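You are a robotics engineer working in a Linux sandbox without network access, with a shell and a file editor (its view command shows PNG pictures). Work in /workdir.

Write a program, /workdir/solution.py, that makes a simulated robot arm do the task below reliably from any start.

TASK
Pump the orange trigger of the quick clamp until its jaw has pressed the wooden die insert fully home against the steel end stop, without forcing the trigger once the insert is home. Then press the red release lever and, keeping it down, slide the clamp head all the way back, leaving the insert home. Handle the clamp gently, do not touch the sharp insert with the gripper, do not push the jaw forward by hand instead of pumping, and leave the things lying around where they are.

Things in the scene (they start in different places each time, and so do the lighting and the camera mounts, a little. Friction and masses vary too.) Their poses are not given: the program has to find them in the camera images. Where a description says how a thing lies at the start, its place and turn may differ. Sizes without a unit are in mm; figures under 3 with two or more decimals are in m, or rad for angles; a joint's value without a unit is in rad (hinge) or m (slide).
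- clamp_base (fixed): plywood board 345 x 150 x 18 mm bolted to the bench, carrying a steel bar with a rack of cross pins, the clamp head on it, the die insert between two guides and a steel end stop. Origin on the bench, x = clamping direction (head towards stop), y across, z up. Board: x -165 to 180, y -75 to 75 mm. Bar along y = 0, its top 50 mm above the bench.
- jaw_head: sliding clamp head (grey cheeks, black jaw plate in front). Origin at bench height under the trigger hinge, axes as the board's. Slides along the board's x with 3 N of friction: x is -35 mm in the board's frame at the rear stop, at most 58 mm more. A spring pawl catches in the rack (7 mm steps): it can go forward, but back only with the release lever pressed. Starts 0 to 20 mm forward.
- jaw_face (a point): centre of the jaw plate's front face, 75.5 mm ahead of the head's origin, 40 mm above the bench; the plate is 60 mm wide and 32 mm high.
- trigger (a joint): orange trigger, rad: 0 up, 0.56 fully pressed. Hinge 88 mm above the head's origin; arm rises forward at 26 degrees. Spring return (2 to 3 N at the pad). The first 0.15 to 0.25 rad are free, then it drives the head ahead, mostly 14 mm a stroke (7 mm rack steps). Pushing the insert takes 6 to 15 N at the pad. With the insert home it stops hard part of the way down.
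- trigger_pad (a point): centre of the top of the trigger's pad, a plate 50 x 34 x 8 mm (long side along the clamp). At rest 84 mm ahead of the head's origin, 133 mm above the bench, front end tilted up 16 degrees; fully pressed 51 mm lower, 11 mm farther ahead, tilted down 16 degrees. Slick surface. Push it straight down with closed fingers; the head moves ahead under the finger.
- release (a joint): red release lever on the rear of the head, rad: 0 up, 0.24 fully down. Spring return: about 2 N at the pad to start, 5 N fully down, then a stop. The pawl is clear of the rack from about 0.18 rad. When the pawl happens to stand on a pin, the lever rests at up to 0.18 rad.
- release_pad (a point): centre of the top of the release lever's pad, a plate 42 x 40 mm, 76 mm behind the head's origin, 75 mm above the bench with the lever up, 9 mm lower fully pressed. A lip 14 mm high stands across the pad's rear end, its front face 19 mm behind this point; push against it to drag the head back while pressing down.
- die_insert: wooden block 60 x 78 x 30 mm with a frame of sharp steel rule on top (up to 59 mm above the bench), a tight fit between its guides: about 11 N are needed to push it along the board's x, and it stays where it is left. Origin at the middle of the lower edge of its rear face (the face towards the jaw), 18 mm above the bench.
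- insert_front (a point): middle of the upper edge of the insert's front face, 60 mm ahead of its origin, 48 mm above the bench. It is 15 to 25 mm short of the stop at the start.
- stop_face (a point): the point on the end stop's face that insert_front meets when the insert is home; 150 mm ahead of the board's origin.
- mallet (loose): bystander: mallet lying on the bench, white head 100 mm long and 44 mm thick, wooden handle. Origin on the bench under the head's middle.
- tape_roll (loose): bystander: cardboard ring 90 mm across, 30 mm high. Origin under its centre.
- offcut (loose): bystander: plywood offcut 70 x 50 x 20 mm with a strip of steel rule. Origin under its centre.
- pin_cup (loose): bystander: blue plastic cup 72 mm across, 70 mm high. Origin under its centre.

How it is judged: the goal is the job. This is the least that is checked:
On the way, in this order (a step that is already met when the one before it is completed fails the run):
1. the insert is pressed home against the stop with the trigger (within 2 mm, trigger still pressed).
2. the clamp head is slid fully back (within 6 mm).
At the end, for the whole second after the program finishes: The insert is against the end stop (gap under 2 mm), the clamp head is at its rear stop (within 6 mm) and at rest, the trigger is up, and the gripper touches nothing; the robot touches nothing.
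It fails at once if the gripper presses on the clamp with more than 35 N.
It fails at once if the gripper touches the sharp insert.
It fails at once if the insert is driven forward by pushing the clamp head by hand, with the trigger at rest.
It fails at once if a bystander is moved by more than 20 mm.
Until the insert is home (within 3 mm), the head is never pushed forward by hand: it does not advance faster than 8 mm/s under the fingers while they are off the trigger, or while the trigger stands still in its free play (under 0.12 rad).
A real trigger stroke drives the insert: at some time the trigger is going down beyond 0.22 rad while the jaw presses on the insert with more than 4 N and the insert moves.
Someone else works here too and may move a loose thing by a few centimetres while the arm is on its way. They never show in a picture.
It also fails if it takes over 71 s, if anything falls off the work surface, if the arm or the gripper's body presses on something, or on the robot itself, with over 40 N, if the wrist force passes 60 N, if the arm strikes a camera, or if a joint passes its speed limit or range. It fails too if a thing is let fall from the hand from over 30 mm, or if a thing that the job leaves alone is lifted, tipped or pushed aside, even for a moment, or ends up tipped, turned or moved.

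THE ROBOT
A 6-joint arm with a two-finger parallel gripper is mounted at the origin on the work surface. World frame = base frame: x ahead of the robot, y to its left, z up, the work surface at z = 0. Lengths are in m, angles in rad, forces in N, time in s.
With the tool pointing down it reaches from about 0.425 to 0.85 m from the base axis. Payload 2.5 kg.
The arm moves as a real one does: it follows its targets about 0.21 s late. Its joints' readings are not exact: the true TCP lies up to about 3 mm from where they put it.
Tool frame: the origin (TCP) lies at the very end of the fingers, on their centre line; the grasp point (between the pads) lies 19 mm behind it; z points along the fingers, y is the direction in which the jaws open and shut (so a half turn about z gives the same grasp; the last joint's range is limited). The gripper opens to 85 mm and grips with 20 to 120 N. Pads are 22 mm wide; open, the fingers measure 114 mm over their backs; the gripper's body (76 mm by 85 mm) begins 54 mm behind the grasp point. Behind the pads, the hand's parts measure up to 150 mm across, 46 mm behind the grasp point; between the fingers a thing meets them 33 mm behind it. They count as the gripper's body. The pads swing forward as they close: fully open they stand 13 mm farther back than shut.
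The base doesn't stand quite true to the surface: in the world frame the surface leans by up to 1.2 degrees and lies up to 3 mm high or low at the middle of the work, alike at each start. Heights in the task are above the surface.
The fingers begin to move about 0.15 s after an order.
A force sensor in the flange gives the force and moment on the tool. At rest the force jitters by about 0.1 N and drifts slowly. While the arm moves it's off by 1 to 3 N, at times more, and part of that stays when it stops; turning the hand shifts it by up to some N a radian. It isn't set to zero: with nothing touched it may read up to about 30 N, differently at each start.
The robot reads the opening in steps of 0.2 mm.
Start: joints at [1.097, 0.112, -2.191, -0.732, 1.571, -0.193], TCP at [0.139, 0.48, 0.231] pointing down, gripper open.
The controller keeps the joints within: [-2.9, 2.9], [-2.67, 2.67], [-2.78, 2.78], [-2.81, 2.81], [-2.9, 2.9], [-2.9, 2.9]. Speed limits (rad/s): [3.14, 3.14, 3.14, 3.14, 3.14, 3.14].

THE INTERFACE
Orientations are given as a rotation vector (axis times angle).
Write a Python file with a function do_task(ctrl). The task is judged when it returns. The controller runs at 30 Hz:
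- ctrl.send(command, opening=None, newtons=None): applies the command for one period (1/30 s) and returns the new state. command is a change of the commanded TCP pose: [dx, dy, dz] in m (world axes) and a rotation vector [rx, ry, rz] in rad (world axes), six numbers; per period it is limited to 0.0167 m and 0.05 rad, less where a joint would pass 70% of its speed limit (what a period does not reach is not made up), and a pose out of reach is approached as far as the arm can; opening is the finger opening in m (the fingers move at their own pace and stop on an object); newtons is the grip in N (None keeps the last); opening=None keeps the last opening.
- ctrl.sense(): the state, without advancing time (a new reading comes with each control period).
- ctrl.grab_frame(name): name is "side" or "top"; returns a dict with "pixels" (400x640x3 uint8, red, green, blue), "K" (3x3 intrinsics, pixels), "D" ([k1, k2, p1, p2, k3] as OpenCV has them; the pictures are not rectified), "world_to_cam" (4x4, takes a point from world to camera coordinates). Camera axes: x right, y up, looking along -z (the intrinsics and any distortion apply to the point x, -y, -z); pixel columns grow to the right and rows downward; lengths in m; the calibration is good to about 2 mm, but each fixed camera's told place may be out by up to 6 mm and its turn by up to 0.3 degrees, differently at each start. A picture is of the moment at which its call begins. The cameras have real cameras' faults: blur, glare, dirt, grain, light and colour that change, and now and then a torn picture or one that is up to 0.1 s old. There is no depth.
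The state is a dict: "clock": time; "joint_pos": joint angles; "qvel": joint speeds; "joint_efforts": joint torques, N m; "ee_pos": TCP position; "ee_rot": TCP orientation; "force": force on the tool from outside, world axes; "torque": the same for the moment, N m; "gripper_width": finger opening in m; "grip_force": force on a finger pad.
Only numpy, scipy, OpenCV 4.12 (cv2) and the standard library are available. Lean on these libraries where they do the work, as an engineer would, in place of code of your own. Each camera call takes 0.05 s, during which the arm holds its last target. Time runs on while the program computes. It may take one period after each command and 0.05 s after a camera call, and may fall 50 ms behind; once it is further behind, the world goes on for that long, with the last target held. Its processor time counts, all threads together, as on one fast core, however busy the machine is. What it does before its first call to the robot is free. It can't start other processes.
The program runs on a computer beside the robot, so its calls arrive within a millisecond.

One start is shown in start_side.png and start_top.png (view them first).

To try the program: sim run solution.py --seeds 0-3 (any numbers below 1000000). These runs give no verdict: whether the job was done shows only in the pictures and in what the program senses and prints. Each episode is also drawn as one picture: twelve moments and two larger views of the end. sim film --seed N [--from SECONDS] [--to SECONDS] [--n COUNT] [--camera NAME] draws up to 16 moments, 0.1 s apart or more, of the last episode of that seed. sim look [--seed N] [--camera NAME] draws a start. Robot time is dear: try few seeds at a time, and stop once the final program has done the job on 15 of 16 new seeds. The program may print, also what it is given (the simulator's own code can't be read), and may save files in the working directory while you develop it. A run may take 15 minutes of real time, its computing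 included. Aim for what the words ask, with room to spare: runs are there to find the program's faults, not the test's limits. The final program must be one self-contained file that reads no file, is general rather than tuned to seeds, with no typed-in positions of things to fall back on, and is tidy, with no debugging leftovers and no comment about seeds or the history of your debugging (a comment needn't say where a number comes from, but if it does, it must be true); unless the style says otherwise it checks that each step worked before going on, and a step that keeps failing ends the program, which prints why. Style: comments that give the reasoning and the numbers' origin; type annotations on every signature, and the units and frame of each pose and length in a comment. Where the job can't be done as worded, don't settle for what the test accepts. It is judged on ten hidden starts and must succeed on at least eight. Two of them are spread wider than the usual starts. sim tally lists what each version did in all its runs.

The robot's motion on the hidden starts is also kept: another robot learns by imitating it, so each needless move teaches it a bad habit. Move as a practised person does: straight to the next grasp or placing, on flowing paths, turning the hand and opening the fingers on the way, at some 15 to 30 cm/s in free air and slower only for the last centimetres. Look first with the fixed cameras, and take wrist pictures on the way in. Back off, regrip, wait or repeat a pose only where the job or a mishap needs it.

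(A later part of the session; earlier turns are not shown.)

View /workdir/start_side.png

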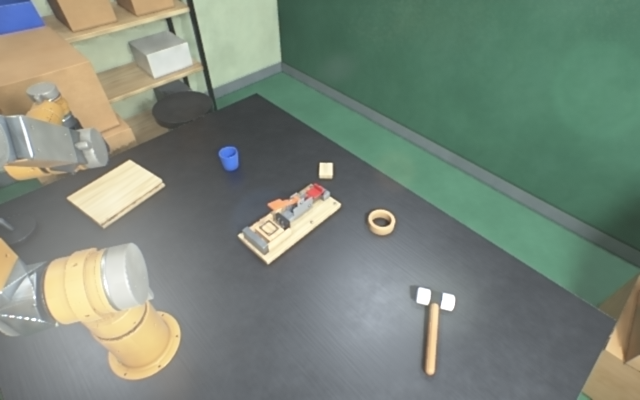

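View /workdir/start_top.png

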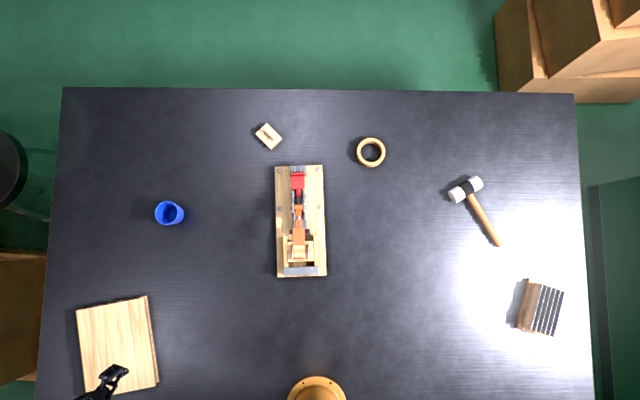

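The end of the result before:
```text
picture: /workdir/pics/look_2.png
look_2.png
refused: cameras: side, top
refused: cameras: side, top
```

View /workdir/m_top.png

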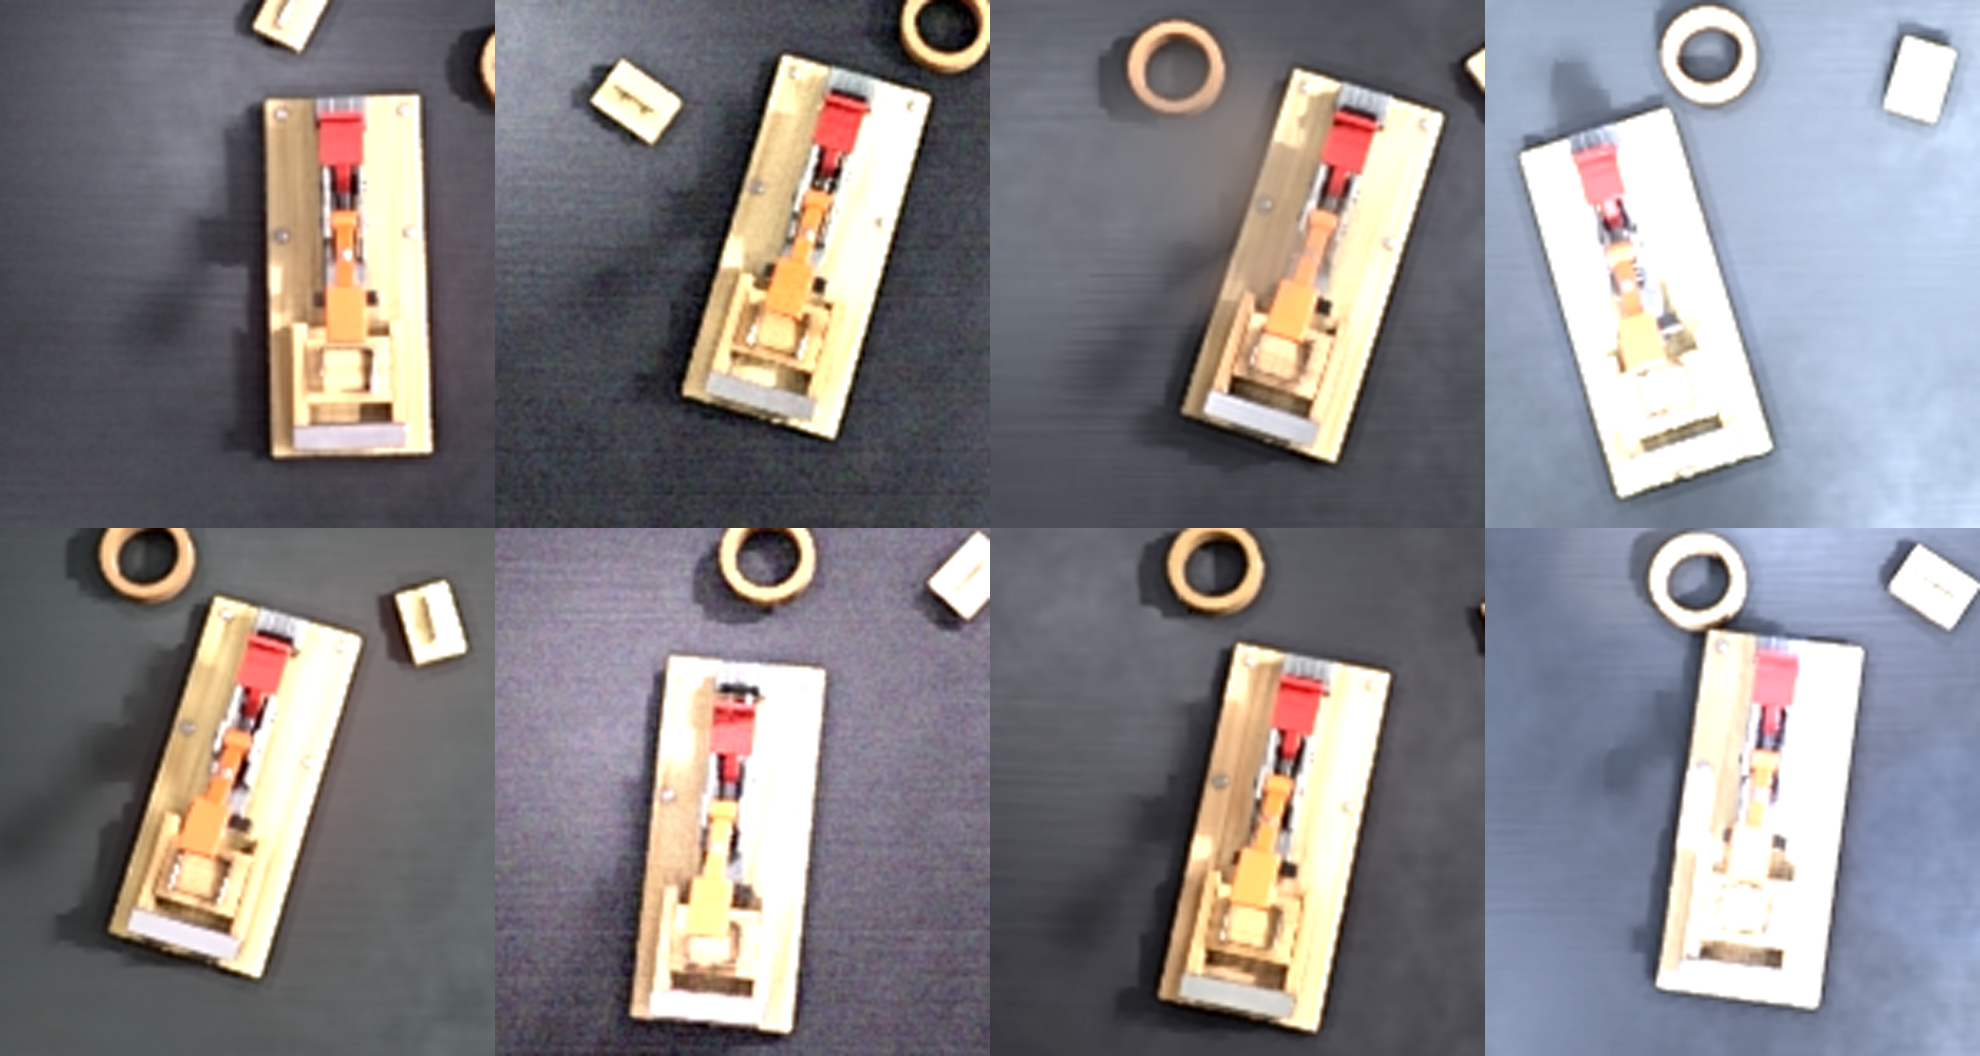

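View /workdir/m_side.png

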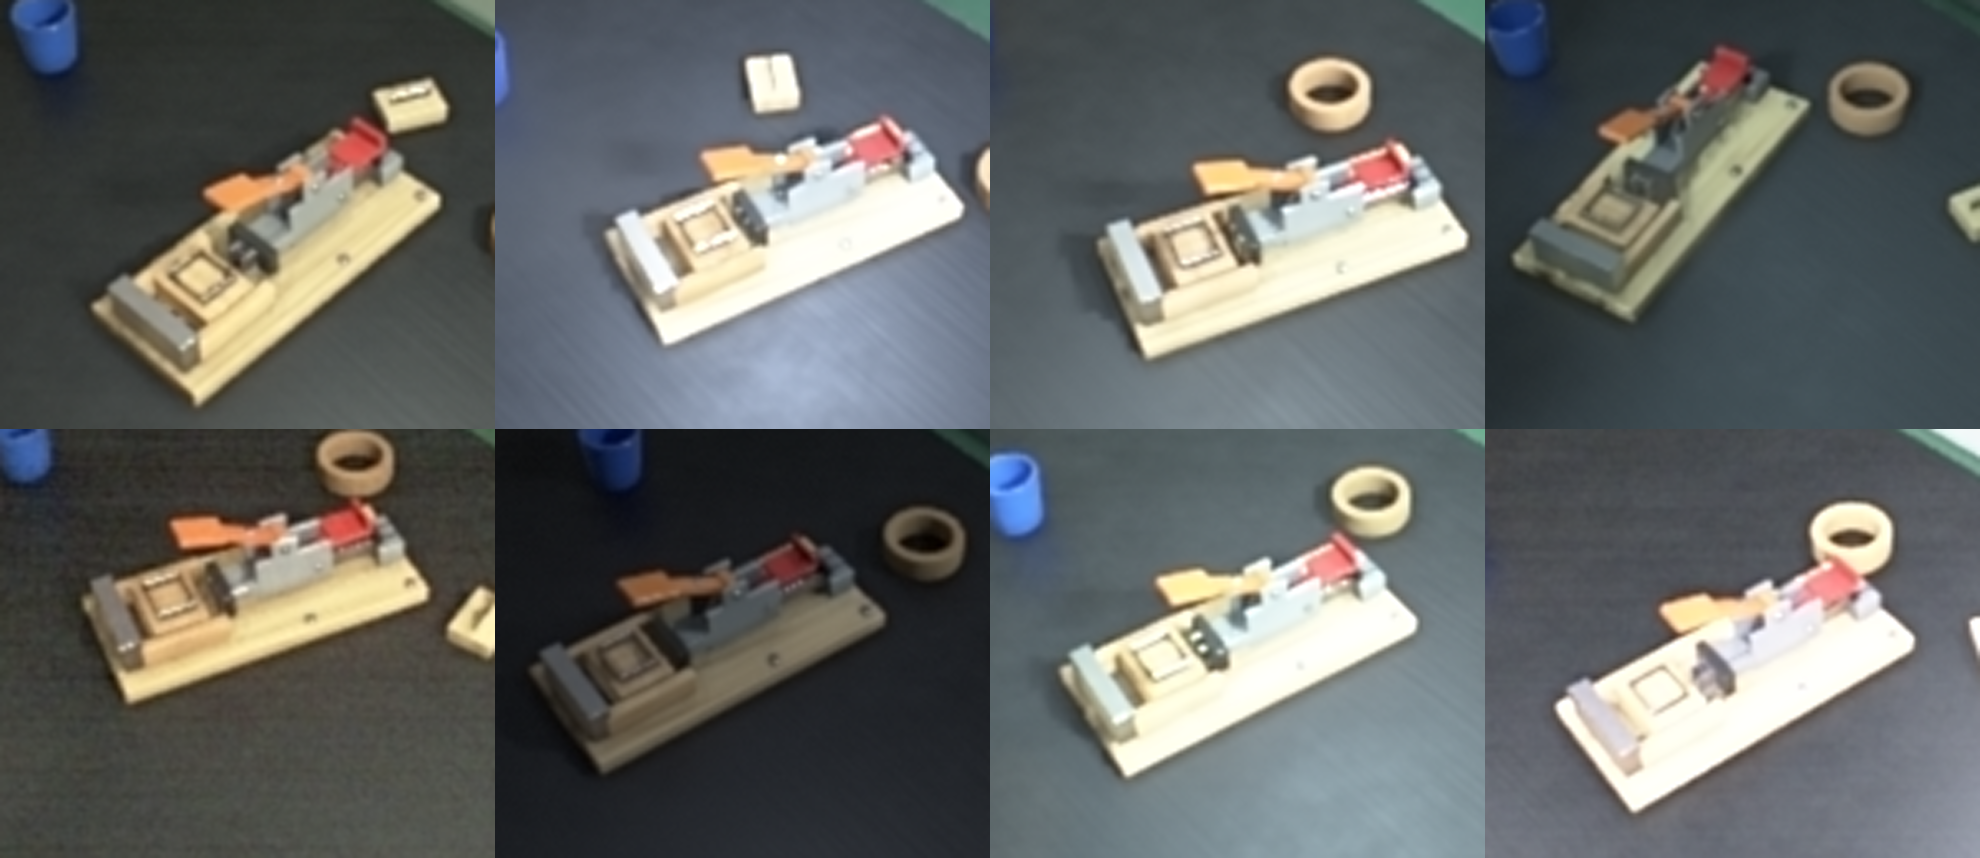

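```bash
cd /workdir; cat > v0.py <<'E'
import pickle,glob,cv2,numpy as np
from scipy.ndimage import map_coordinates
from scipy.optimize import least_squares
from scipy.spatial.transform import Rotation as Rot
class View:
    def __init__(s,frs):
        f=frs[0]; s.img=np.median([q['pixels'] for q in frs],0).astype(np.float32)
        T=np.diag([1,-1,-1,1.])@f['world_to_cam']; s.R=T[:3,:3]; s.t=T[:3,3]; s.K=np.array(f['K']); s.D=np.array(f['D']); s.eye=-s.R.T@s.t
        s.gray=cv2.GaussianBlur(s.img@np.float32([.5,.4,.1]),(0,0),0.6)
    def proj(s,P):
        return cv2.projectPoints(P.reshape(-1,3),cv2.Rodrigues(s.R)[0],s.t,s.K,s.D)[0].reshape(P.shape[:-1]+(2,))
    def back(s,uv,z):
        n=cv2.undistortPoints(np.float64(uv).reshape(1,1,2),s.K,s.D).ravel(); d=s.R.T@np.r_[n,1]
        return s.eye+d*(z-s.eye[2])/d[2]
def samp(im,uv): return map_coordinates(im,[uv[...,1],uv[...,0]],order=1,mode='nearest')
def red(img):
    r,g,b=cv2.split(cv2.GaussianBlur(img,(0,0),0.8))
    return np.clip((r-g-1.5*np.abs(g-b))/(r+20),0,1)
def W(p,P): return P@Rot.from_euler('z',p[2]).as_matrix().T+[p[0],p[1],0]
def outline(n=16):
    C=np.array([[-.165,-.075],[.18,-.075],[.18,.075],[-.165,.075]]);P=[];N=[]
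    for i in range(4):
        a,b=C[i],C[(i+1)%4];d=b-a;L=np.linalg.norm(d);k=int(L/.008)
        P.append(a+np.linspace(.006/L,1-.006/L,k)[:,None]*d);N.append(np.tile([d[1]/L,-d[0]/L],(k,1)))
    P=np.vstack(P);N=np.vstack(N);return np.c_[P,np.full(len(P),.018)],np.c_[N,np.zeros(len(P))]
P0,N0=outline()
def fit(v,p):
    p=np.r_[p[:3],0]
    for rng in (.016,.008,.006):
        Pw=W(p,P0);Nw=W([0,0,p[2]],N0);P=P0.copy();P[((v.eye-Pw)*Nw).sum(1)>0,2]=0
        o=np.linspace(-rng,rng,41)
        uv=v.proj(W(p,P[:,None]+o[None,:,None]*N0[:,None]));g=-np.gradient(samp(v.gray,uv),axis=1)
        k=g.argmax(1);w=np.clip(g-0.6*g.max(1,keepdims=True),0,None)*(abs(np.arange(41)-k[:,None])<8);off=(w@o)/(w.sum(1)+1e-9)
        E=W(p,P+off[:,None]*N0)
        r=least_squares(lambda q:(((E-W(q,P))*Nw).sum(1)-q[3])*1000,p,loss='cauchy',x_scale=[.001,.001,.01,.001]);p=r.x
    return p,np.mean(abs(r.fun)<1.5)
def ortho(v,p,z,res=.0005):
    X,Y=np.meshgrid(np.arange(-.18,.2,res),np.arange(.09,-.09,-res))
    uv=v.proj(W(p,np.dstack([X,Y,X*0+z]))).astype(np.float32)
    return cv2.remap(v.img,uv[...,0],uv[...,1],cv2.INTER_CUBIC).clip(0,255).astype(np.uint8)
if __name__=='__main__':
  rows=[]
  for f in sorted(glob.glob('data/g_*.pkl')):
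    fr=pickle.load(open(f,'rb'))[1];T=View(fr['top']);S=View(fr['side'])
    R=cv2.blur(red(T.img),(11,11));y,x=np.unravel_index(R.argmax(),R.shape);c=T.back((x,y),.075)
    best=(-1e9,)
    for a in np.radians(np.arange(0,360,2)):
        for s in (0,.01,.02):
            p=np.r_[c[:2]+(.111-s)*np.array([np.cos(a),np.sin(a)]),a]
            sc=np.mean(samp(T.gray,T.proj(W(p,P0-.008*N0)))-samp(T.gray,T.proj(W(p,P0+.008*N0))))
            if sc>best[0]:best=(sc,p)
    pt,qt=fit(T,best[1]);ps,qs=fit(S,pt)
    print((pt*[1e3,1e3,57.3,1e3]).round(1),qt.round(2),((ps-pt)*[1e3,1e3,57.3,1e3]).round(1),qs.round(2),R.max())
    rows.append(np.hstack([ortho(T,pt,.075),ortho(S,ps,.075)]))
  cv2.imwrite('z.png',np.vstack(rows[:5])[...,::-1])
E
python3 v0.py
```

View /workdir/z.png

```text
[5.656e+02 6.800e+00 1.829e+02 5.000e-01] 0.92 [ 3.6 -0.1 -0.3 -2.1] 0.64 0.5396636
[620.2  11.3 165.    1.2] 0.98 [ 0.1  4.5  0.2 -1.3] 0.74 0.564743
[ 6.005e+02 -0.000e+00  1.619e+02  5.000e-01] 0.93 [-9.5 -3.6 -0.1 -1.3] 0.75 0.57690436
[563.3 180.7 196.4   0.9] 0.98 [  0.5 -14.   -0.6  -5.5] 0.76 0.28100726
[6.052e+02 1.055e+02 1.643e+02 1.000e-01] 0.91 [-1.6 -1.1  0.3 -0.4] 0.67 0.48397252
[551.   84.3 175.6   0.7] 0.89 [ 5.9  6.1 -0.5 -1.4] 0.71 0.43939766
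[5.52e+02 5.99e+01 1.70e+02 5.00e-01] 0.91 [-1.3  5.1 -0.3 -0. ] 0.75 0.55756813
[564.8  50.3 171.8   1. ] 0.93 [ 0.8  1.6  0.2 -0. ] 0.7 0.23398326
```

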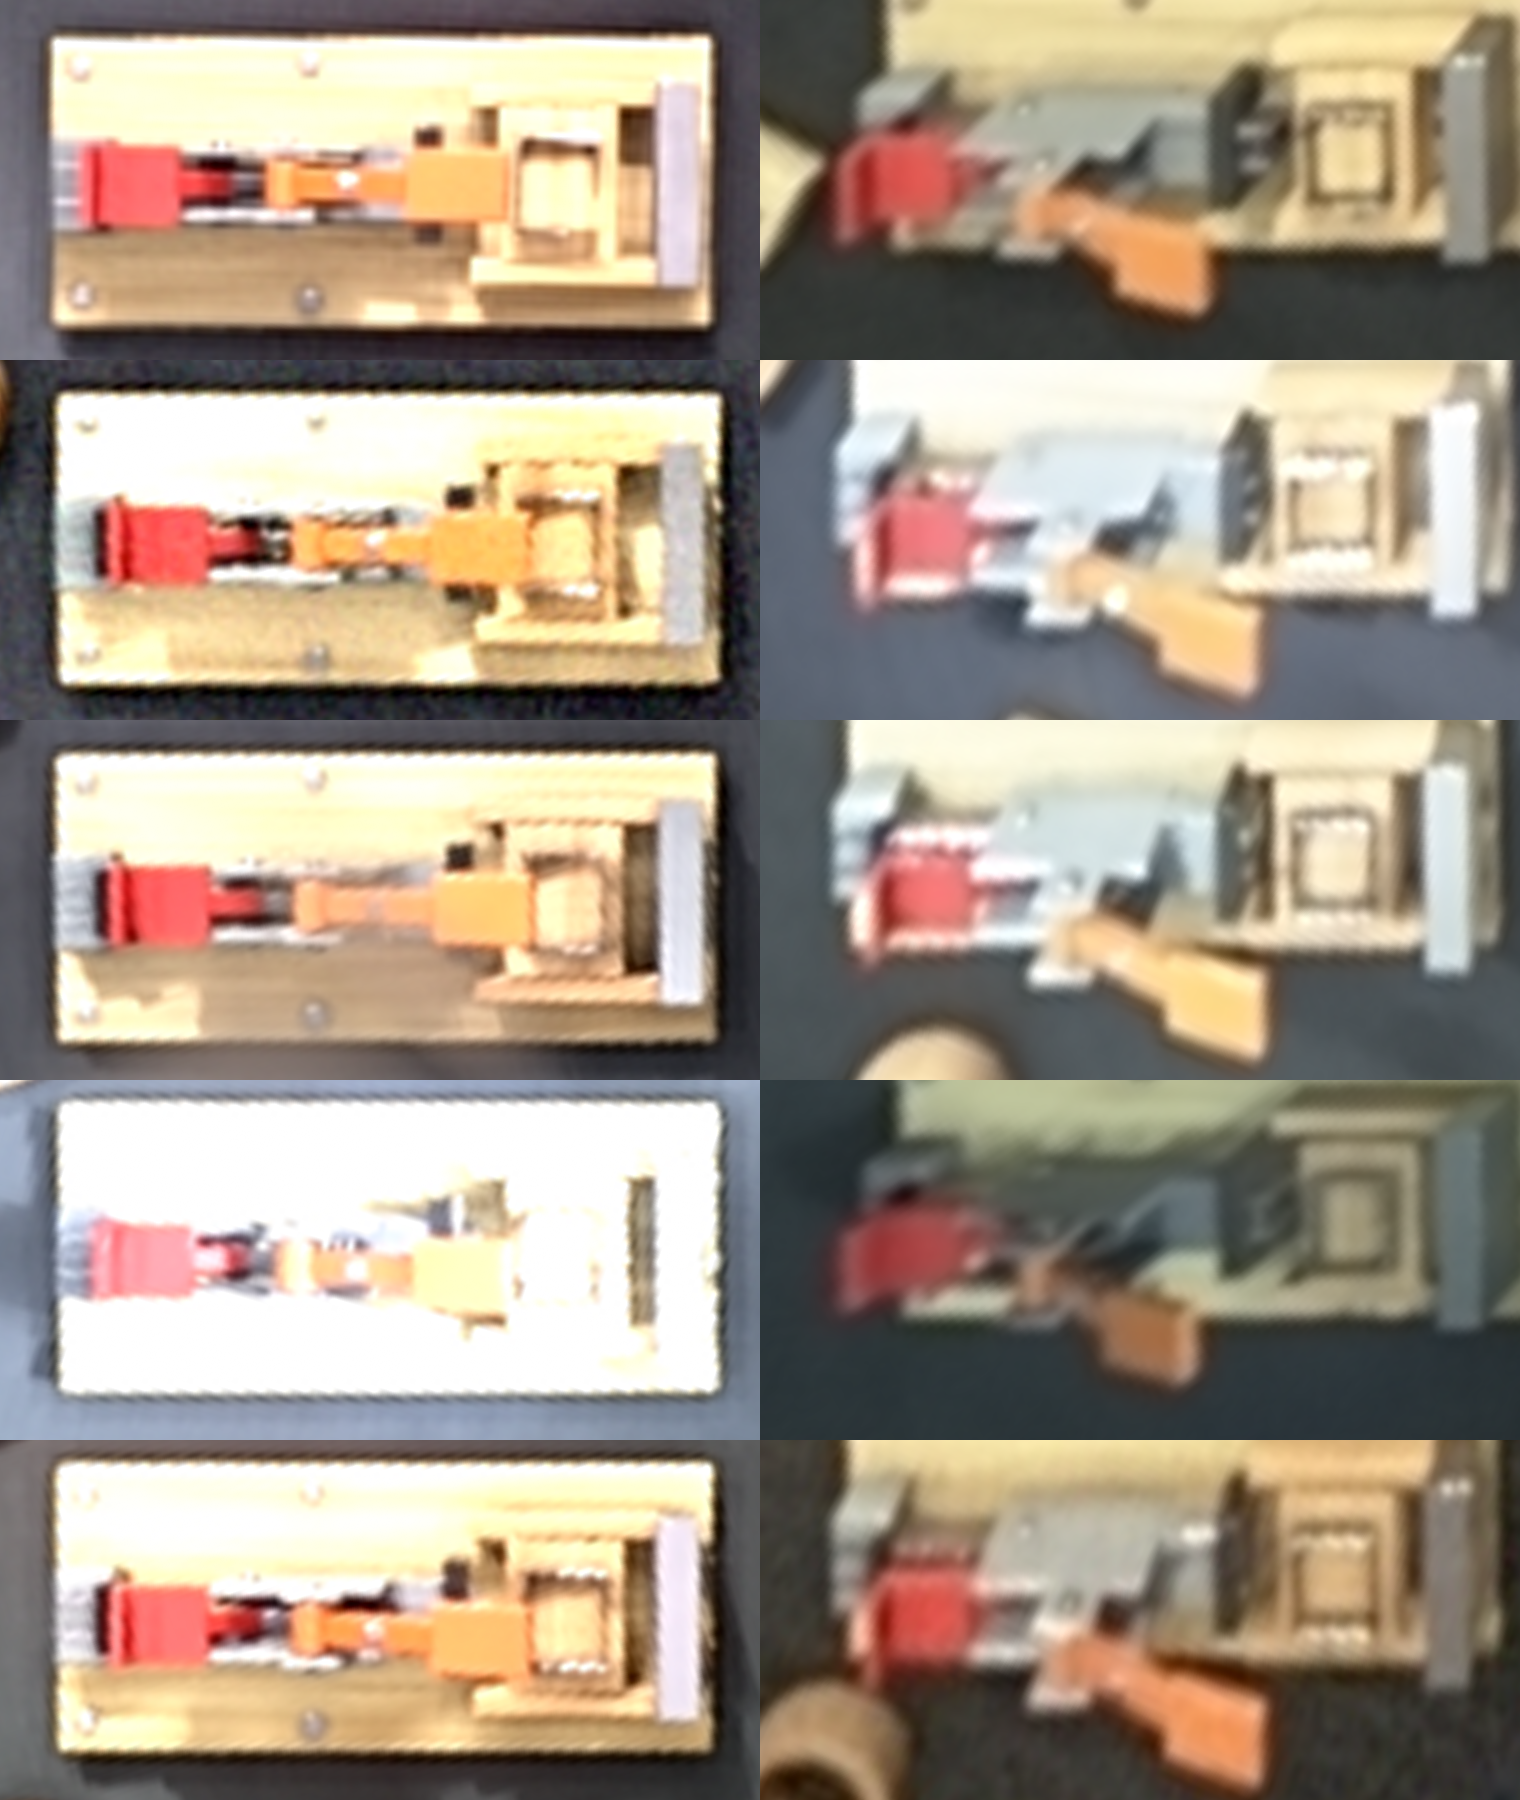

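```bash
cd /workdir; mkdir -p looks; time (for s in $(seq 100 147); do p=$(sim look --seed $s --camera top | sed 's/picture: //'); mv $p looks/top_$s.png; done); python3 -c "
import cv2,glob,numpy as np
ims=[cv2.imread(f) for f in sorted(glob.glob('looks/top_*'))];print(ims[0].shape)
ims=[i[100:340,190:430] for i in ims]
cv2.imwrite('z.png',np.vstack([np.hstack(ims[i:i+8]) for i in range(0,48,8)]))"
```

View /workdir/z.png

```text
(400, 640, 3)

real	1m26.047s
user	0m1.295s
sys	0m0.357s
```

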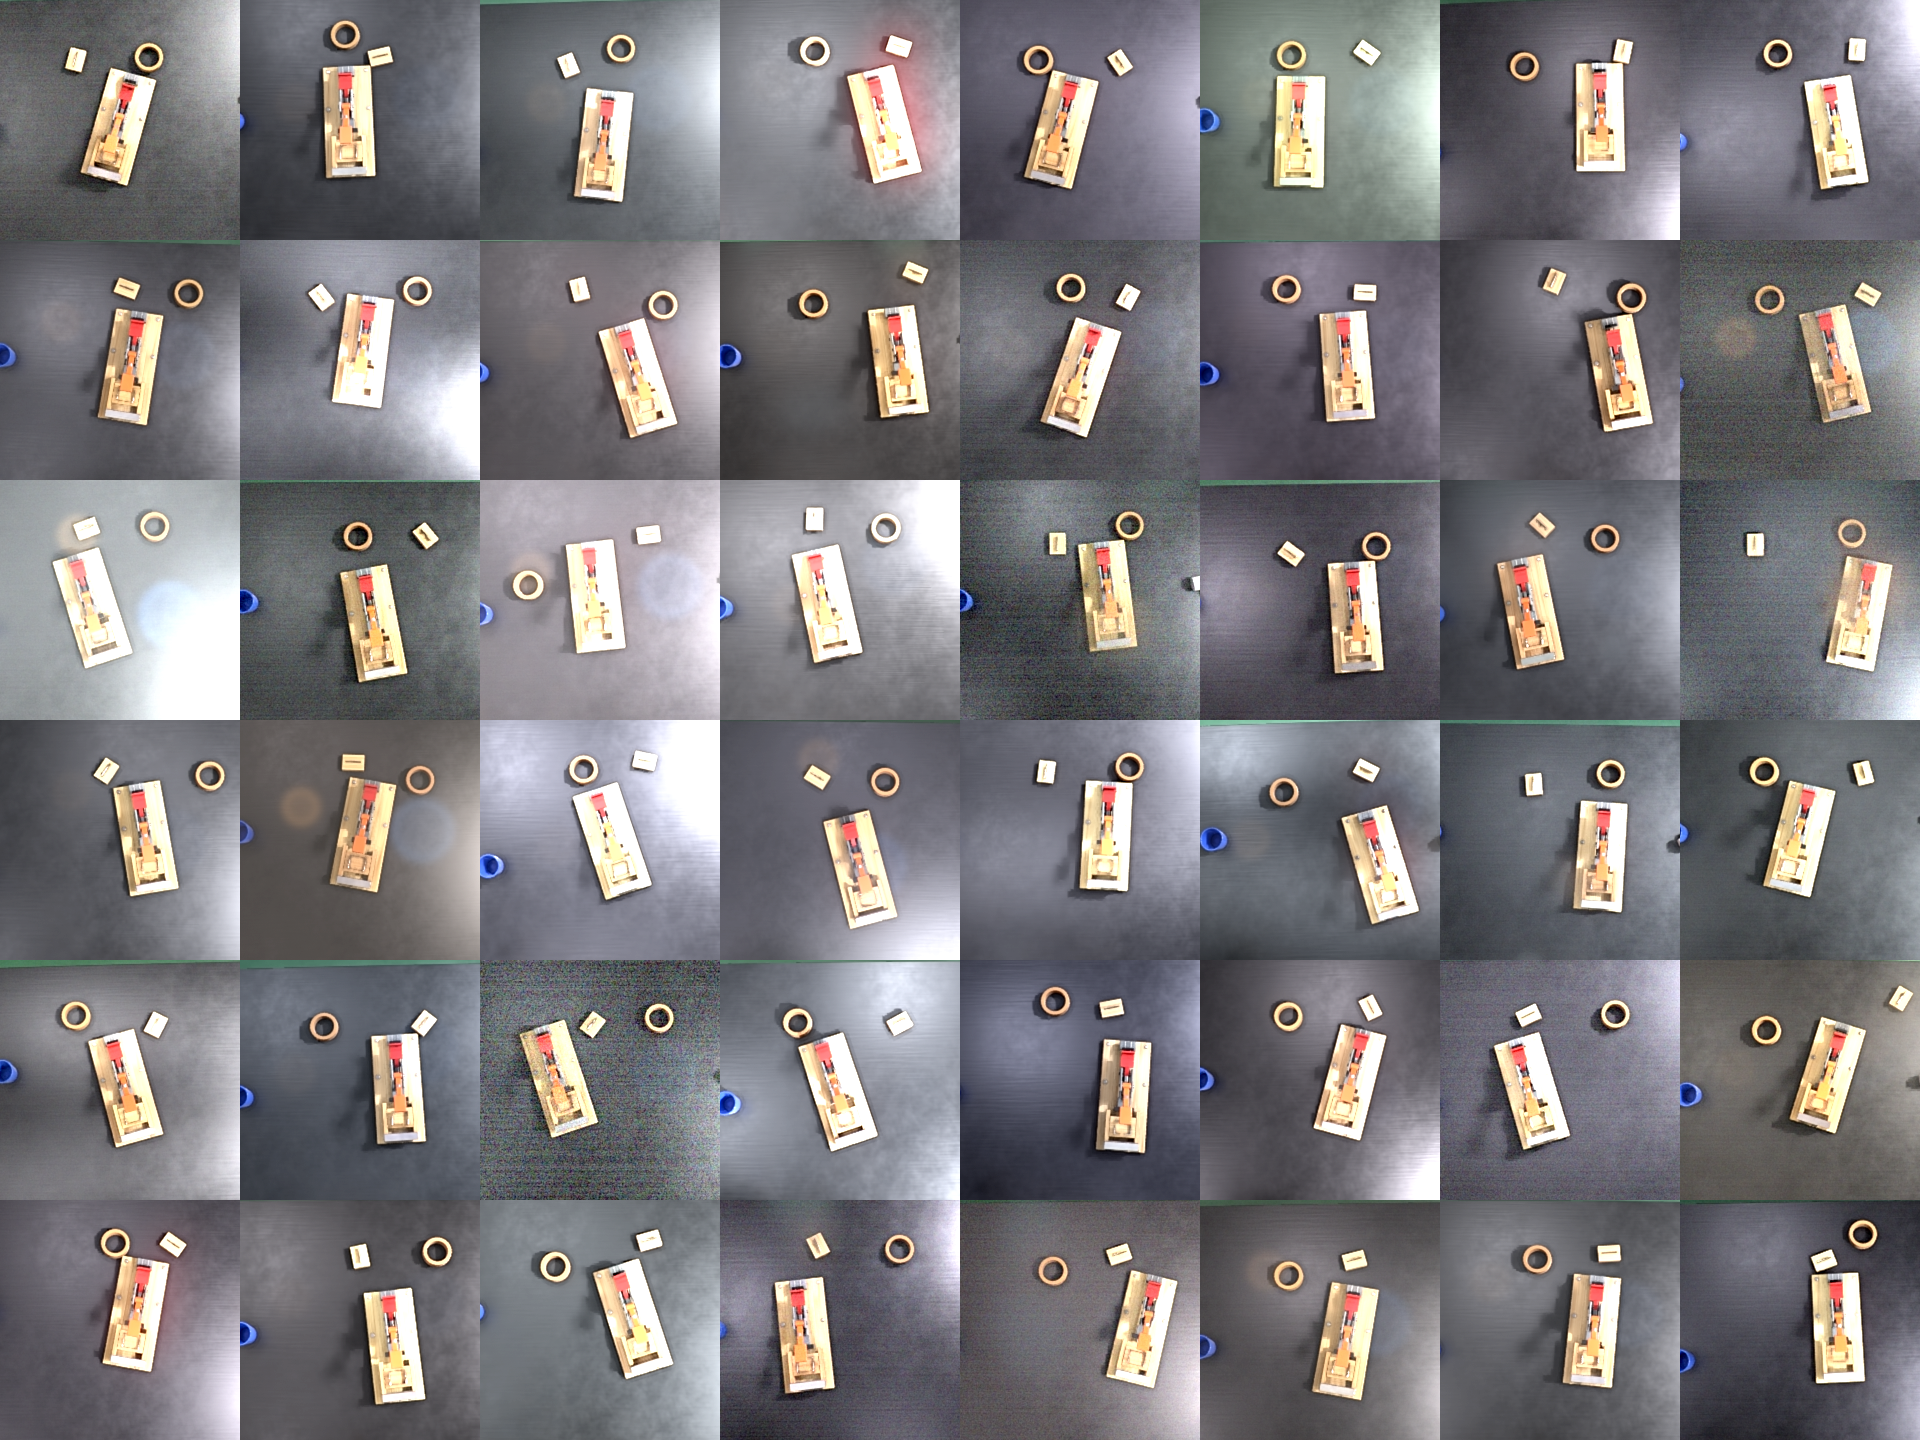

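```bash
cd /workdir; cat > vis.py <<'E'
"""Pump a quick clamp until its die insert is home, then release it and slide the head back.

Units are m, rad, N and s throughout. Two frames are used:
  world: the robot's base frame;
  board: origin on the bench under the clamp, x in the clamping direction, y across, z up.
"Travel" is how far the clamp head stands ahead of its rear stop, along the board's x.
Sizes of the clamp are those of the task description unless a comment says otherwise.
"""
from __future__ import annotations

from dataclasses import dataclass
from typing import Any

import cv2
import numpy as np
from scipy.ndimage import map_coordinates
from scipy.optimize import least_squares
from scipy.spatial.transform import Rotation

Array = np.ndarray

# ---- The clamp (m, board frame; the head's parts are given for travel 0) ----
BOARD_CORNERS = np.array([[-0.165, -0.075], [0.180, -0.075], [0.180, 0.075], [-0.165, 0.075]])
BOARD_TOP = 0.018
HEAD_REAR_X = -0.035
MAX_TRAVEL = 0.058
RELEASE_PAD = np.array([HEAD_REAR_X - 0.076, 0.0, 0.075])


class TaskError(Exception):
    """A step did not work and cannot be put right; the message says why."""


@dataclass
class Board:
    """Pose of the board frame in the world: origin (m) and turn about the vertical (rad)."""
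    origin: Array
    yaw: float

    def turn(self, vectors: Array) -> Array:
        """Board-frame directions (..., 3) in world axes."""
        return vectors @ Rotation.from_euler("z", self.yaw).as_matrix().T

    def to_world(self, points: Array) -> Array:
        """Board-frame points (..., 3; m) in the world frame."""
        return self.turn(points) + self.origin

    def from_world(self, points: Array) -> Array:
        """World points (..., 3; m) in the board frame."""
        return (points - self.origin) @ Rotation.from_euler("z", self.yaw).as_matrix()


class View:
    """A picture from a fixed camera together with its calibration."""

    def __init__(self, frames: list[dict[str, Any]]) -> None:
        # The median of several frames removes a torn one and some of the grain.
        image = np.median([f["pixels"] for f in frames], axis=0).astype(np.float32)
        red, green, blue = cv2.split(cv2.GaussianBlur(image, (0, 0), 0.7))
        # Wood is bright in red and green; the bench is dark and bluish.
        self.brightness = 0.6 * red + 0.4 * green
        # Red paint has green about equal to blue; orange and wood have far more green.
        self.redness = np.clip((red - green - np.abs(green - blue)) / (red + 20.0), 0.0, None)
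        # OpenCV's camera axes are (x, -y, -z) of the ones given.
        to_cam = np.diag([1.0, -1.0, -1.0, 1.0]) @ np.asarray(frames[0]["world_to_cam"])
        self.rotation, self.shift = to_cam[:3, :3], to_cam[:3, 3]
        self.eye = -self.rotation.T @ self.shift  # camera centre (m, world)
        self.intrinsics = np.asarray(frames[0]["K"], float)
        self.distortion = np.asarray(frames[0]["D"], float)

    def sample(self, channel: Array, points: Array) -> Array:
        """Values of an image channel where the world points (..., 3; m) appear."""
        pixels, _ = cv2.projectPoints(points.reshape(-1, 3), cv2.Rodrigues(self.rotation)[0],
                                      self.shift, self.intrinsics, self.distortion)
        values = map_coordinates(channel, pixels[:, 0, ::-1].T, order=1, mode="nearest")
        return values.reshape(points.shape[:-1])

    def locate(self, pixel: Array, height: float) -> Array:
        """The world point (m) at world z = height (m) that appears at pixel (column, row)."""
        ideal = cv2.undistortPoints(np.float64([[pixel]]), self.intrinsics, self.distortion)
        ray = self.rotation.T @ np.append(ideal, 1.0)
        return self.eye + ray * (height - self.eye[2]) / ray[2]


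def board_outline(spacing: float) -> tuple[Array, Array]:
    """Points about spacing (m) apart on the board's top edge (m) and their outward normals,
    both in the board frame."""
    points, normals = [], []
    for start, end in zip(BOARD_CORNERS, np.roll(BOARD_CORNERS, -1, axis=0)):
        length = np.linalg.norm(end - start)
        dx, dy = (end - start) / length
        for corner_xy in np.linspace(start, end, round(length / spacing) + 1)[1:-1]:
            points.append([*corner_xy, BOARD_TOP])
            normals.append([dy, -dx, 0.0])
    return np.array(points), np.array(normals)


def guess_board(view: View) -> Board:
    """Rough board pose: swing its outline about the reddest spots until it is bright inside
    and dark outside."""
    points, normals = board_outline(0.025)
    band = np.stack([points - 0.008 * normals, points + 0.008 * normals])
    # The pad is some 13 px wide in the top picture.
    redness = cv2.blur(view.redness, (11, 11))
    boards = []
    for _ in range(3):
        spot = cv2.minMaxLoc(redness)[3]
        cv2.circle(redness, spot, 20, 0.0, -1)
        pad = view.locate(np.array(spot), RELEASE_PAD[2])
        # The head starts 0 to 20 mm forward; the middle of that is near enough for a guess.
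        reach = -RELEASE_PAD[0] - 0.010
        for yaw in np.radians(np.arange(0.0, 360.0, 3.0)):
            boards.append(Board(np.array([pad[0] + reach * np.cos(yaw), pad[1] + reach * np.sin(yaw), 0.0]), yaw))
    values = view.sample(view.brightness, np.array([b.to_world(band) for b in boards]))
    # The square root lets many fair edge points outvote a few very bright ones.
    contrast = values[:, 0] - values[:, 1]
    return boards[int(np.argmax(np.sum(np.sign(contrast) * np.sqrt(np.abs(contrast)), axis=1)))]


def fit_board(view: View, board: Board) -> tuple[Board, float]:
    """Refine the pose on the board's edges; also gives the share of the outline that fits."""
    points, normals = board_outline(0.008)
    for search in (0.022, 0.010, 0.006):  # m to either side of the present outline
        offsets = np.linspace(-search, search, 45)
        profiles = view.sample(view.brightness, board.to_world(points[:, None] + offsets[:, None] * normals[:, None]))
        steepest = np.argmin(np.gradient(profiles, axis=1), axis=1)
        edges = board.to_world(points + offsets[steepest, None] * normals)

        def misfit(p: Array) -> Array:
            """Edge distances (m) for world x, y (m), yaw (rad) and the swelling (m) by glare."""
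            trial = Board(np.array([p[0], p[1], 0.0]), p[2])
            return np.sum((trial.from_world(edges) - points) * normals, axis=1) - p[3]

        fit = least_squares(misfit, [*board.origin[:2], board.yaw, 0.0], loss="cauchy", f_scale=0.0015,
                            x_scale=[1.0, 1.0, 10.0, 1.0])
        board = Board(np.array([fit.x[0], fit.x[1], 0.0]), fit.x[2])
    return board, float(np.mean(np.abs(fit.fun) < 0.002))


def find_release_pad(view: View, board: Board) -> tuple[Array, float]:
    """Where the red lever is, as a shift (x, y; m, board frame) from its place at travel 0,
    and how well it matches (correlation, 1 at best).

    The picture is resampled onto the pad's plane at 1 mm a cell and matched with the lever's
    shape as this camera sees it.
    """
    cell = 0.001
    eye = board.from_world(view.eye) - RELEASE_PAD
    # Boxes (x range, y range, z range; m from the pad's centre): plate, lip and the arm, whose
    # size is read off the pictures.
    parts = [((-0.021, 0.021), (-0.020, 0.020), (-0.004, 0.0)),
             ((-0.025, -0.019), (-0.020, 0.020), (-0.004, 0.014)),
             ((0.021, 0.040), (-0.007, 0.007), (-0.004, 0.0))]
    half = np.array([45, 36])  # cells from the template's centre to its border
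    template = np.zeros(2 * half[::-1] + 1, np.float32)
    for part in parts:
        corners = np.array(np.meshgrid(*part)).reshape(3, -1).T
        on_plane = corners[:, :2] - corners[:, 2:] * (eye[:2] - corners[:, :2]) / (eye[2] - corners[:, 2:])
        cv2.fillConvexPoly(template, cv2.convexHull(np.int32(np.round(on_plane / cell + half))), 1.0)
    template = cv2.GaussianBlur(template, (0, 0), 2.5)

    margin = 22  # cells searched beyond the head's range, for the cameras' errors
    xs = np.arange(-margin - half[0], round(MAX_TRAVEL / cell) + margin + half[0] + 1) * cell
    ys = np.arange(-margin - half[1], margin + half[1] + 1) * cell
    grid = np.stack(np.meshgrid(xs, ys, [0.0]), axis=-1)[:, :, 0] + RELEASE_PAD
    plane = view.sample(view.redness, board.to_world(grid))
    _, match, _, best = cv2.minMaxLoc(cv2.matchTemplate(plane, template, cv2.TM_CCOEFF_NORMED))
    return (np.array(best) - margin) * cell, match
E
cat > tv.py <<'E'
import pickle,glob,time,sys
from vis import *
np.set_printoptions(suppress=True,precision=1)
for f in sorted(glob.glob('data/g_*.pkl')):
    fr=pickle.load(open(f,'rb'))[1];t=time.process_time();T=View(fr['top']);S=View(fr['side']);t1=time.process_time()
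    g=guess_board(T);t2=time.process_time();b,q=fit_board(T,g);t3=time.process_time();a,m=find_release_pad(T,b);c,n=find_release_pad(S,b)
    print(b.origin*1e3,round(np.degrees(b.yaw),1),round(q,2),a*1e3,round(m,2),(c-a)*1e3,round(n,2),np.diff([t,t1,t2,t3,time.process_time()])*1e3)
f0=pickle.load(open(sorted(glob.glob('data/g_*.pkl'))[2],'rb'))[1]['top'][0]
for f in sorted(glob.glob('looks/top*')):
    T=View([dict(f0,pixels=cv2.imread(f)[...,::-1])]);g=guess_board(T);b,q=fit_board(T,g);a,m=find_release_pad(T,b)
    print(f,b.origin*1e3,round(np.degrees(b.yaw),1),round(q,2),a*1e3,round(m,2))
E
python3 tv.py
```

```text
[537.7   5.4   0. ] 182.9 0.68 [-22.  -3.] 0.86 [0. 5.] 0.83 [48.7 13.2 14.9 13.1]
[620.1  11.3   0. ] 165.0 0.97 [10. -3.] 0.95 [5. 0.] 0.9 [43.9 10.6 11.2 10.6]
[600.8  -0.1   0. ] 161.9 0.92 [11. -3.] 0.95 [13. 13.] 0.9 [38.4 10.4 10.6 12. ]
[563.2 180.4   0. ] 196.4 0.96 [5. 0.] 0.9 [ 5. 20.] 0.9 [35.2 10.7 13.2 11.6]
[605. 105.   0.] 164.3 0.86 [ 9. -4.] 0.92 [6. 5.] 0.81 [34.2 10.4 11.4 11.6]
[551.5  84.3   0. ] 175.6 0.87 [22. -4.] 0.87 [-5.  0.] 0.87 [39.1 10.6 11.7 11.1]
[552.3  59.8   0. ] 170.1 0.92 [ 5. -3.] 0.94 [2. 0.] 0.86 [33.7 10.3 11.6 11.8]
[521.4  56.6   0. ] 171.8 0.69 [-22.  -3.] 0.53 [0. 9.] 0.43 [36.1 10.3 17.4 11.5]
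looks/top_100.png [580.1  30.1   0. ] 164.1 0.89 [23. -3.] 0.93
looks/top_101.png [596.5  63.8   0. ] 182.3 0.91 [ 7. -4.] 0.97
looks/top_102.png [522.3  14.9   0. ] 173.5 0.8 [13. -3.] 0.94
looks/top_103.png [ 587.7 -106.5    0. ] 193.5 0.95 [ 7. -5.] 0.89
looks/top_104.png [572.2  83.2   0. ] 165.6 0.94 [ 8. -2.] 0.94
looks/top_105.png [565.   90.7   0. ] 178.9 0.84 [ 6. -3.] 0.9
looks/top_106.png [610.3 -95.3   0. ] 180.0 0.87 [21. -3.] 0.9
looks/top_107.png [565.  -81.9   0. ] 188.5 0.79 [12. -4.] 0.91
looks/top_108.png [580.6  -7.2   0. ] 170.5 0.95 [ 9. -3.] 0.95
looks/top_109.png [630.3  15.9   0. ] 172.4 0.99 [11. -2.] 0.93
looks/top_110.png [544.8 -85.    0. ] 196.4 0.92 [ 6. -4.] 0.9
looks/top_111.png [ 594.3 -151.4    0. ] 186.3 0.83 [11. -2.] 0.93
looks/top_112.png [547.9  21.8   0. ] 161.2 0.91 [ 1. -4.] 0.93
looks/top_113.png [583.  -53.8   0. ] 183.8 0.84 [10. -4.] 0.95
looks/top_114.png [ 560.1 -151.6    0. ] 189.5 0.98 [22. -3.] 0.95
looks/top_115.png [589.4 -77.3   0. ] 192.4 0.97 [-1. -3.] 0.98
looks/top_116.png [577.2 117.9   0. ] 197.9 0.99 [ 5. -2.] 0.94
looks/top_117.png [528.7 -10.8   0. ] 189.9 0.95 [ 6. -3.] 0.95
looks/top_118.png [613.2  44.1   0. ] 186.2 0.94 [ 8. -4.] 0.89
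looks/top_119.png [560.3  65.2   0. ] 192.4 0.78 [-22.  -5.] 0.79
looks/top_120.png [614.3 -55.9   0. ] 186.0 0.82 [10. -3.] 0.95
looks/top_121.png [547.8 -80.3   0. ] 183.4 0.88 [ 7. -4.] 0.95
looks/top_122.png [566.3 123.2   0. ] 191.5 0.84 [16. -3.] 0.96
looks/top_123.png [ 556.  -159.1    0. ] 168.1 0.82 [ 1. -4.] 0.96
looks/top_124.png [606.5 -49.5   0. ] 188.9 0.98 [11. -5.] 0.94
looks/top_125.png [618.6  16.3   0. ] 169.3 0.99 [ 2. -2.] 0.97
looks/top_126.png [596.6  -5.7   0. ] 197.9 0.82 [ 4. -3.] 0.89
looks/top_127.png [509.5 -30.4   0. ] 194.2 0.93 [ 6. -2.] 0.96
looks/top_128.png [614.4 -55.    0. ] 176.3 0.88 [ 6. -2.] 0.94
looks/top_129.png [ 522.1 -154.2    0. ] 195.5 0.88 [13. -4.] 0.95
looks/top_130.png [547.6 -98.8   0. ] 175.4 0.77 [11. -3.] 0.94
looks/top_131.png [605.6  27.1   0. ] 166.1 0.93 [ 4. -4.] 0.94
looks/top_132.png [576.3  15.    0. ] 195.0 0.95 [10. -3.] 0.94
looks/top_133.png [571.6 -89.3   0. ] 182.9 0.78 [12. -5.] 0.97
looks/top_134.png [606.4 161.3   0. ] 198.2 0.93 [15. -2.] 0.93
looks/top_135.png [564.4  39.    0. ] 198.1 0.93 [ 1. -3.] 0.93
looks/top_136.png [ 550.8 -108.5    0. ] 175.1 0.91 [14. -4.] 0.95
looks/top_137.png [594.5 -68.8   0. ] 164.8 0.89 [ 4. -4.] 0.95
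looks/top_138.png [569.7 120.1   0. ] 196.7 0.78 [15. -3.] 0.93
looks/top_139.png [615.2 -61.8   0. ] 162.4 0.86 [22. -3.] 0.92
looks/top_140.png [621.4 -24.1   0. ] 169.6 1.0 [ 8. -2.] 0.92
looks/top_141.png [469.7 -80.7   0. ] 185.9 0.75 [-22.  -5.] 0.47
looks/top_142.png [604.5 -70.6   0. ] 197.0 0.99 [ 9. -5.] 0.94
looks/top_143.png [554.7 140.    0. ] 186.3 0.92 [12. -3.] 0.95
looks/top_144.png [ 571.8 -167.6    0. ] 165.7 0.98 [ 7. -3.] 0.96
looks/top_145.png [536.2 -53.6   0. ] 169.5 0.97 [ 9. -4.] 0.95
looks/top_146.png [567.5 -73.1   0. ] 173.8 0.92 [12. -2.] 0.96
looks/top_147.png [575.7 -88.4   0. ] 182.2 0.84 [12. -3.] 0.94
```

```bash
cd /workdir; python3 - <<'E'
s=open('vis.py').read()
s=s.replace('''loss="cauchy", f_scale=0.0015,
                            x_scale=[1.0, 1.0, 10.0, 1.0])''','''loss="soft_l1", f_scale=0.0005)''')
s=s.replace("(0.022, 0.010, 0.006)","(0.018, 0.008, 0.005)")
open('vis.py','w').write(s)
E
python3 tv.py
```

```text
[536.1   5.4   0. ] 183.0 0.62 [-22.  -3.] 0.83 [0. 6.] 0.81 [42.9 11.1 11.  12.1]
[620.1  11.3   0. ] 165.0 0.98 [10. -3.] 0.95 [5. 0.] 0.9 [38.4 10.1 10.3 10.5]
[601.   -0.2   0. ] 161.9 0.91 [11. -3.] 0.95 [13. 12.] 0.9 [35.  10.1  9.7 10.5]
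[563.3 180.4   0. ] 196.4 0.96 [5. 0.] 0.9 [ 5. 20.] 0.9 [32.4 10.3 11.7 10.8]
[605.4 104.9   0. ] 164.3 0.88 [ 9. -4.] 0.92 [6. 5.] 0.81 [32.3  9.9 10.4 10.7]
[551.8  84.3   0. ] 175.6 0.87 [22. -4.] 0.87 [-5.  0.] 0.87 [34.1 11.  10.5 11.6]
[552.5  59.8   0. ] 170.1 0.92 [ 6. -3.] 0.94 [1. 0.] 0.86 [34.  10.7 10.9 12. ]
[520.6  56.8   0. ] 171.7 0.71 [-22.  -3.] 0.53 [0. 9.] 0.42 [35.7 10.4 11.6 11.6]
looks/top_100.png [580.4  30.1   0. ] 164.1 0.88 [23. -3.] 0.93
looks/top_101.png [596.4  63.8   0. ] 182.3 0.91 [ 7. -4.] 0.97
looks/top_102.png [524.5  14.5   0. ] 173.4 0.72 [16. -3.] 0.94
looks/top_103.png [ 587.7 -106.5    0. ] 193.5 0.96 [ 7. -5.] 0.89
looks/top_104.png [572.3  83.    0. ] 165.6 0.93 [ 8. -2.] 0.93
looks/top_105.png [565.8  90.6   0. ] 178.9 0.78 [ 7. -3.] 0.9
looks/top_106.png [609.9 -95.6   0. ] 180.0 0.78 [21. -3.] 0.9
looks/top_107.png [563.  -82.2   0. ] 188.4 0.75 [10. -4.] 0.91
looks/top_108.png [580.7  -7.2   0. ] 170.5 0.95 [10. -3.] 0.95
looks/top_109.png [630.3  15.8   0. ] 172.4 0.98 [11. -2.] 0.93
looks/top_110.png [544.8 -85.    0. ] 196.4 0.9 [ 6. -4.] 0.9
looks/top_111.png [ 595.9 -151.3    0. ] 186.3 0.77 [12. -3.] 0.93
looks/top_112.png [548.3  21.7   0. ] 161.1 0.88 [ 2. -4.] 0.93
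looks/top_113.png [581.9 -54.    0. ] 183.8 0.79 [ 9. -4.] 0.95
looks/top_114.png [ 560.1 -151.6    0. ] 189.5 0.97 [22. -3.] 0.95
looks/top_115.png [589.4 -77.3   0. ] 192.3 0.97 [-1. -3.] 0.98
looks/top_116.png [577.2 117.9   0. ] 197.9 0.98 [ 5. -2.] 0.94
looks/top_117.png [528.6 -10.9   0. ] 189.9 0.93 [ 6. -3.] 0.95
looks/top_118.png [613.2  44.    0. ] 186.2 0.95 [ 8. -4.] 0.89
looks/top_119.png [552.1  63.3   0. ] 192.3 0.7 [-22.  -5.] 0.53
looks/top_120.png [614.4 -55.9   0. ] 186.0 0.81 [10. -3.] 0.95
looks/top_121.png [548.  -80.3   0. ] 183.3 0.87 [ 7. -4.] 0.95
looks/top_122.png [566.1 123.3   0. ] 191.6 0.75 [16. -2.] 0.96
looks/top_123.png [ 557.4 -159.5    0. ] 168.0 0.78 [ 3. -5.] 0.96
looks/top_124.png [606.5 -49.5   0. ] 189.0 1.0 [11. -5.] 0.94
looks/top_125.png [618.7  16.4   0. ] 169.4 0.98 [ 2. -2.] 0.97
looks/top_126.png [598.1  -5.2   0. ] 197.9 0.78 [ 5. -3.] 0.89
looks/top_127.png [509.5 -30.4   0. ] 194.2 0.94 [ 6. -2.] 0.96
looks/top_128.png [614.4 -55.    0. ] 176.3 0.87 [ 6. -2.] 0.94
looks/top_129.png [ 522.9 -154.     0. ] 195.4 0.8 [14. -4.] 0.95
looks/top_130.png [549.6 -98.9   0. ] 175.4 0.69 [13. -3.] 0.94
looks/top_131.png [605.5  27.1   0. ] 166.1 0.91 [ 4. -4.] 0.94
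looks/top_132.png [576.3  15.    0. ] 195.0 0.95 [10. -3.] 0.94
looks/top_133.png [573.7 -89.3   0. ] 182.9 0.74 [14. -5.] 0.97
looks/top_134.png [606.4 161.4   0. ] 198.2 0.92 [15. -2.] 0.93
looks/top_135.png [564.3  39.    0. ] 198.1 0.9 [ 1. -3.] 0.93
looks/top_136.png [ 550.9 -108.5    0. ] 175.1 0.9 [14. -4.] 0.95
looks/top_137.png [594.  -68.7   0. ] 164.8 0.86 [ 3. -3.] 0.95
looks/top_138.png [567.7 119.5   0. ] 196.6 0.75 [13. -3.] 0.93
looks/top_139.png [616.  -62.1   0. ] 162.3 0.85 [24. -3.] 0.92
looks/top_140.png [621.4 -24.1   0. ] 169.6 1.0 [ 9. -2.] 0.92
looks/top_141.png [477. -80.   0.] 185.9 0.74 [-22.  -5.] 0.55
looks/top_142.png [604.5 -70.5   0. ] 197.0 0.99 [ 9. -5.] 0.94
looks/top_143.png [554.8 140.1   0. ] 186.3 0.9 [12. -3.] 0.95
looks/top_144.png [ 571.8 -167.5    0. ] 165.7 0.97 [ 7. -3.] 0.96
looks/top_145.png [536.2 -53.6   0. ] 169.5 0.97 [ 9. -4.] 0.95
looks/top_146.png [567.4 -73.1   0. ] 173.8 0.93 [12. -2.] 0.96
looks/top_147.png [575.6 -88.4   0. ] 182.2 0.85 [12. -3.] 0.94
```

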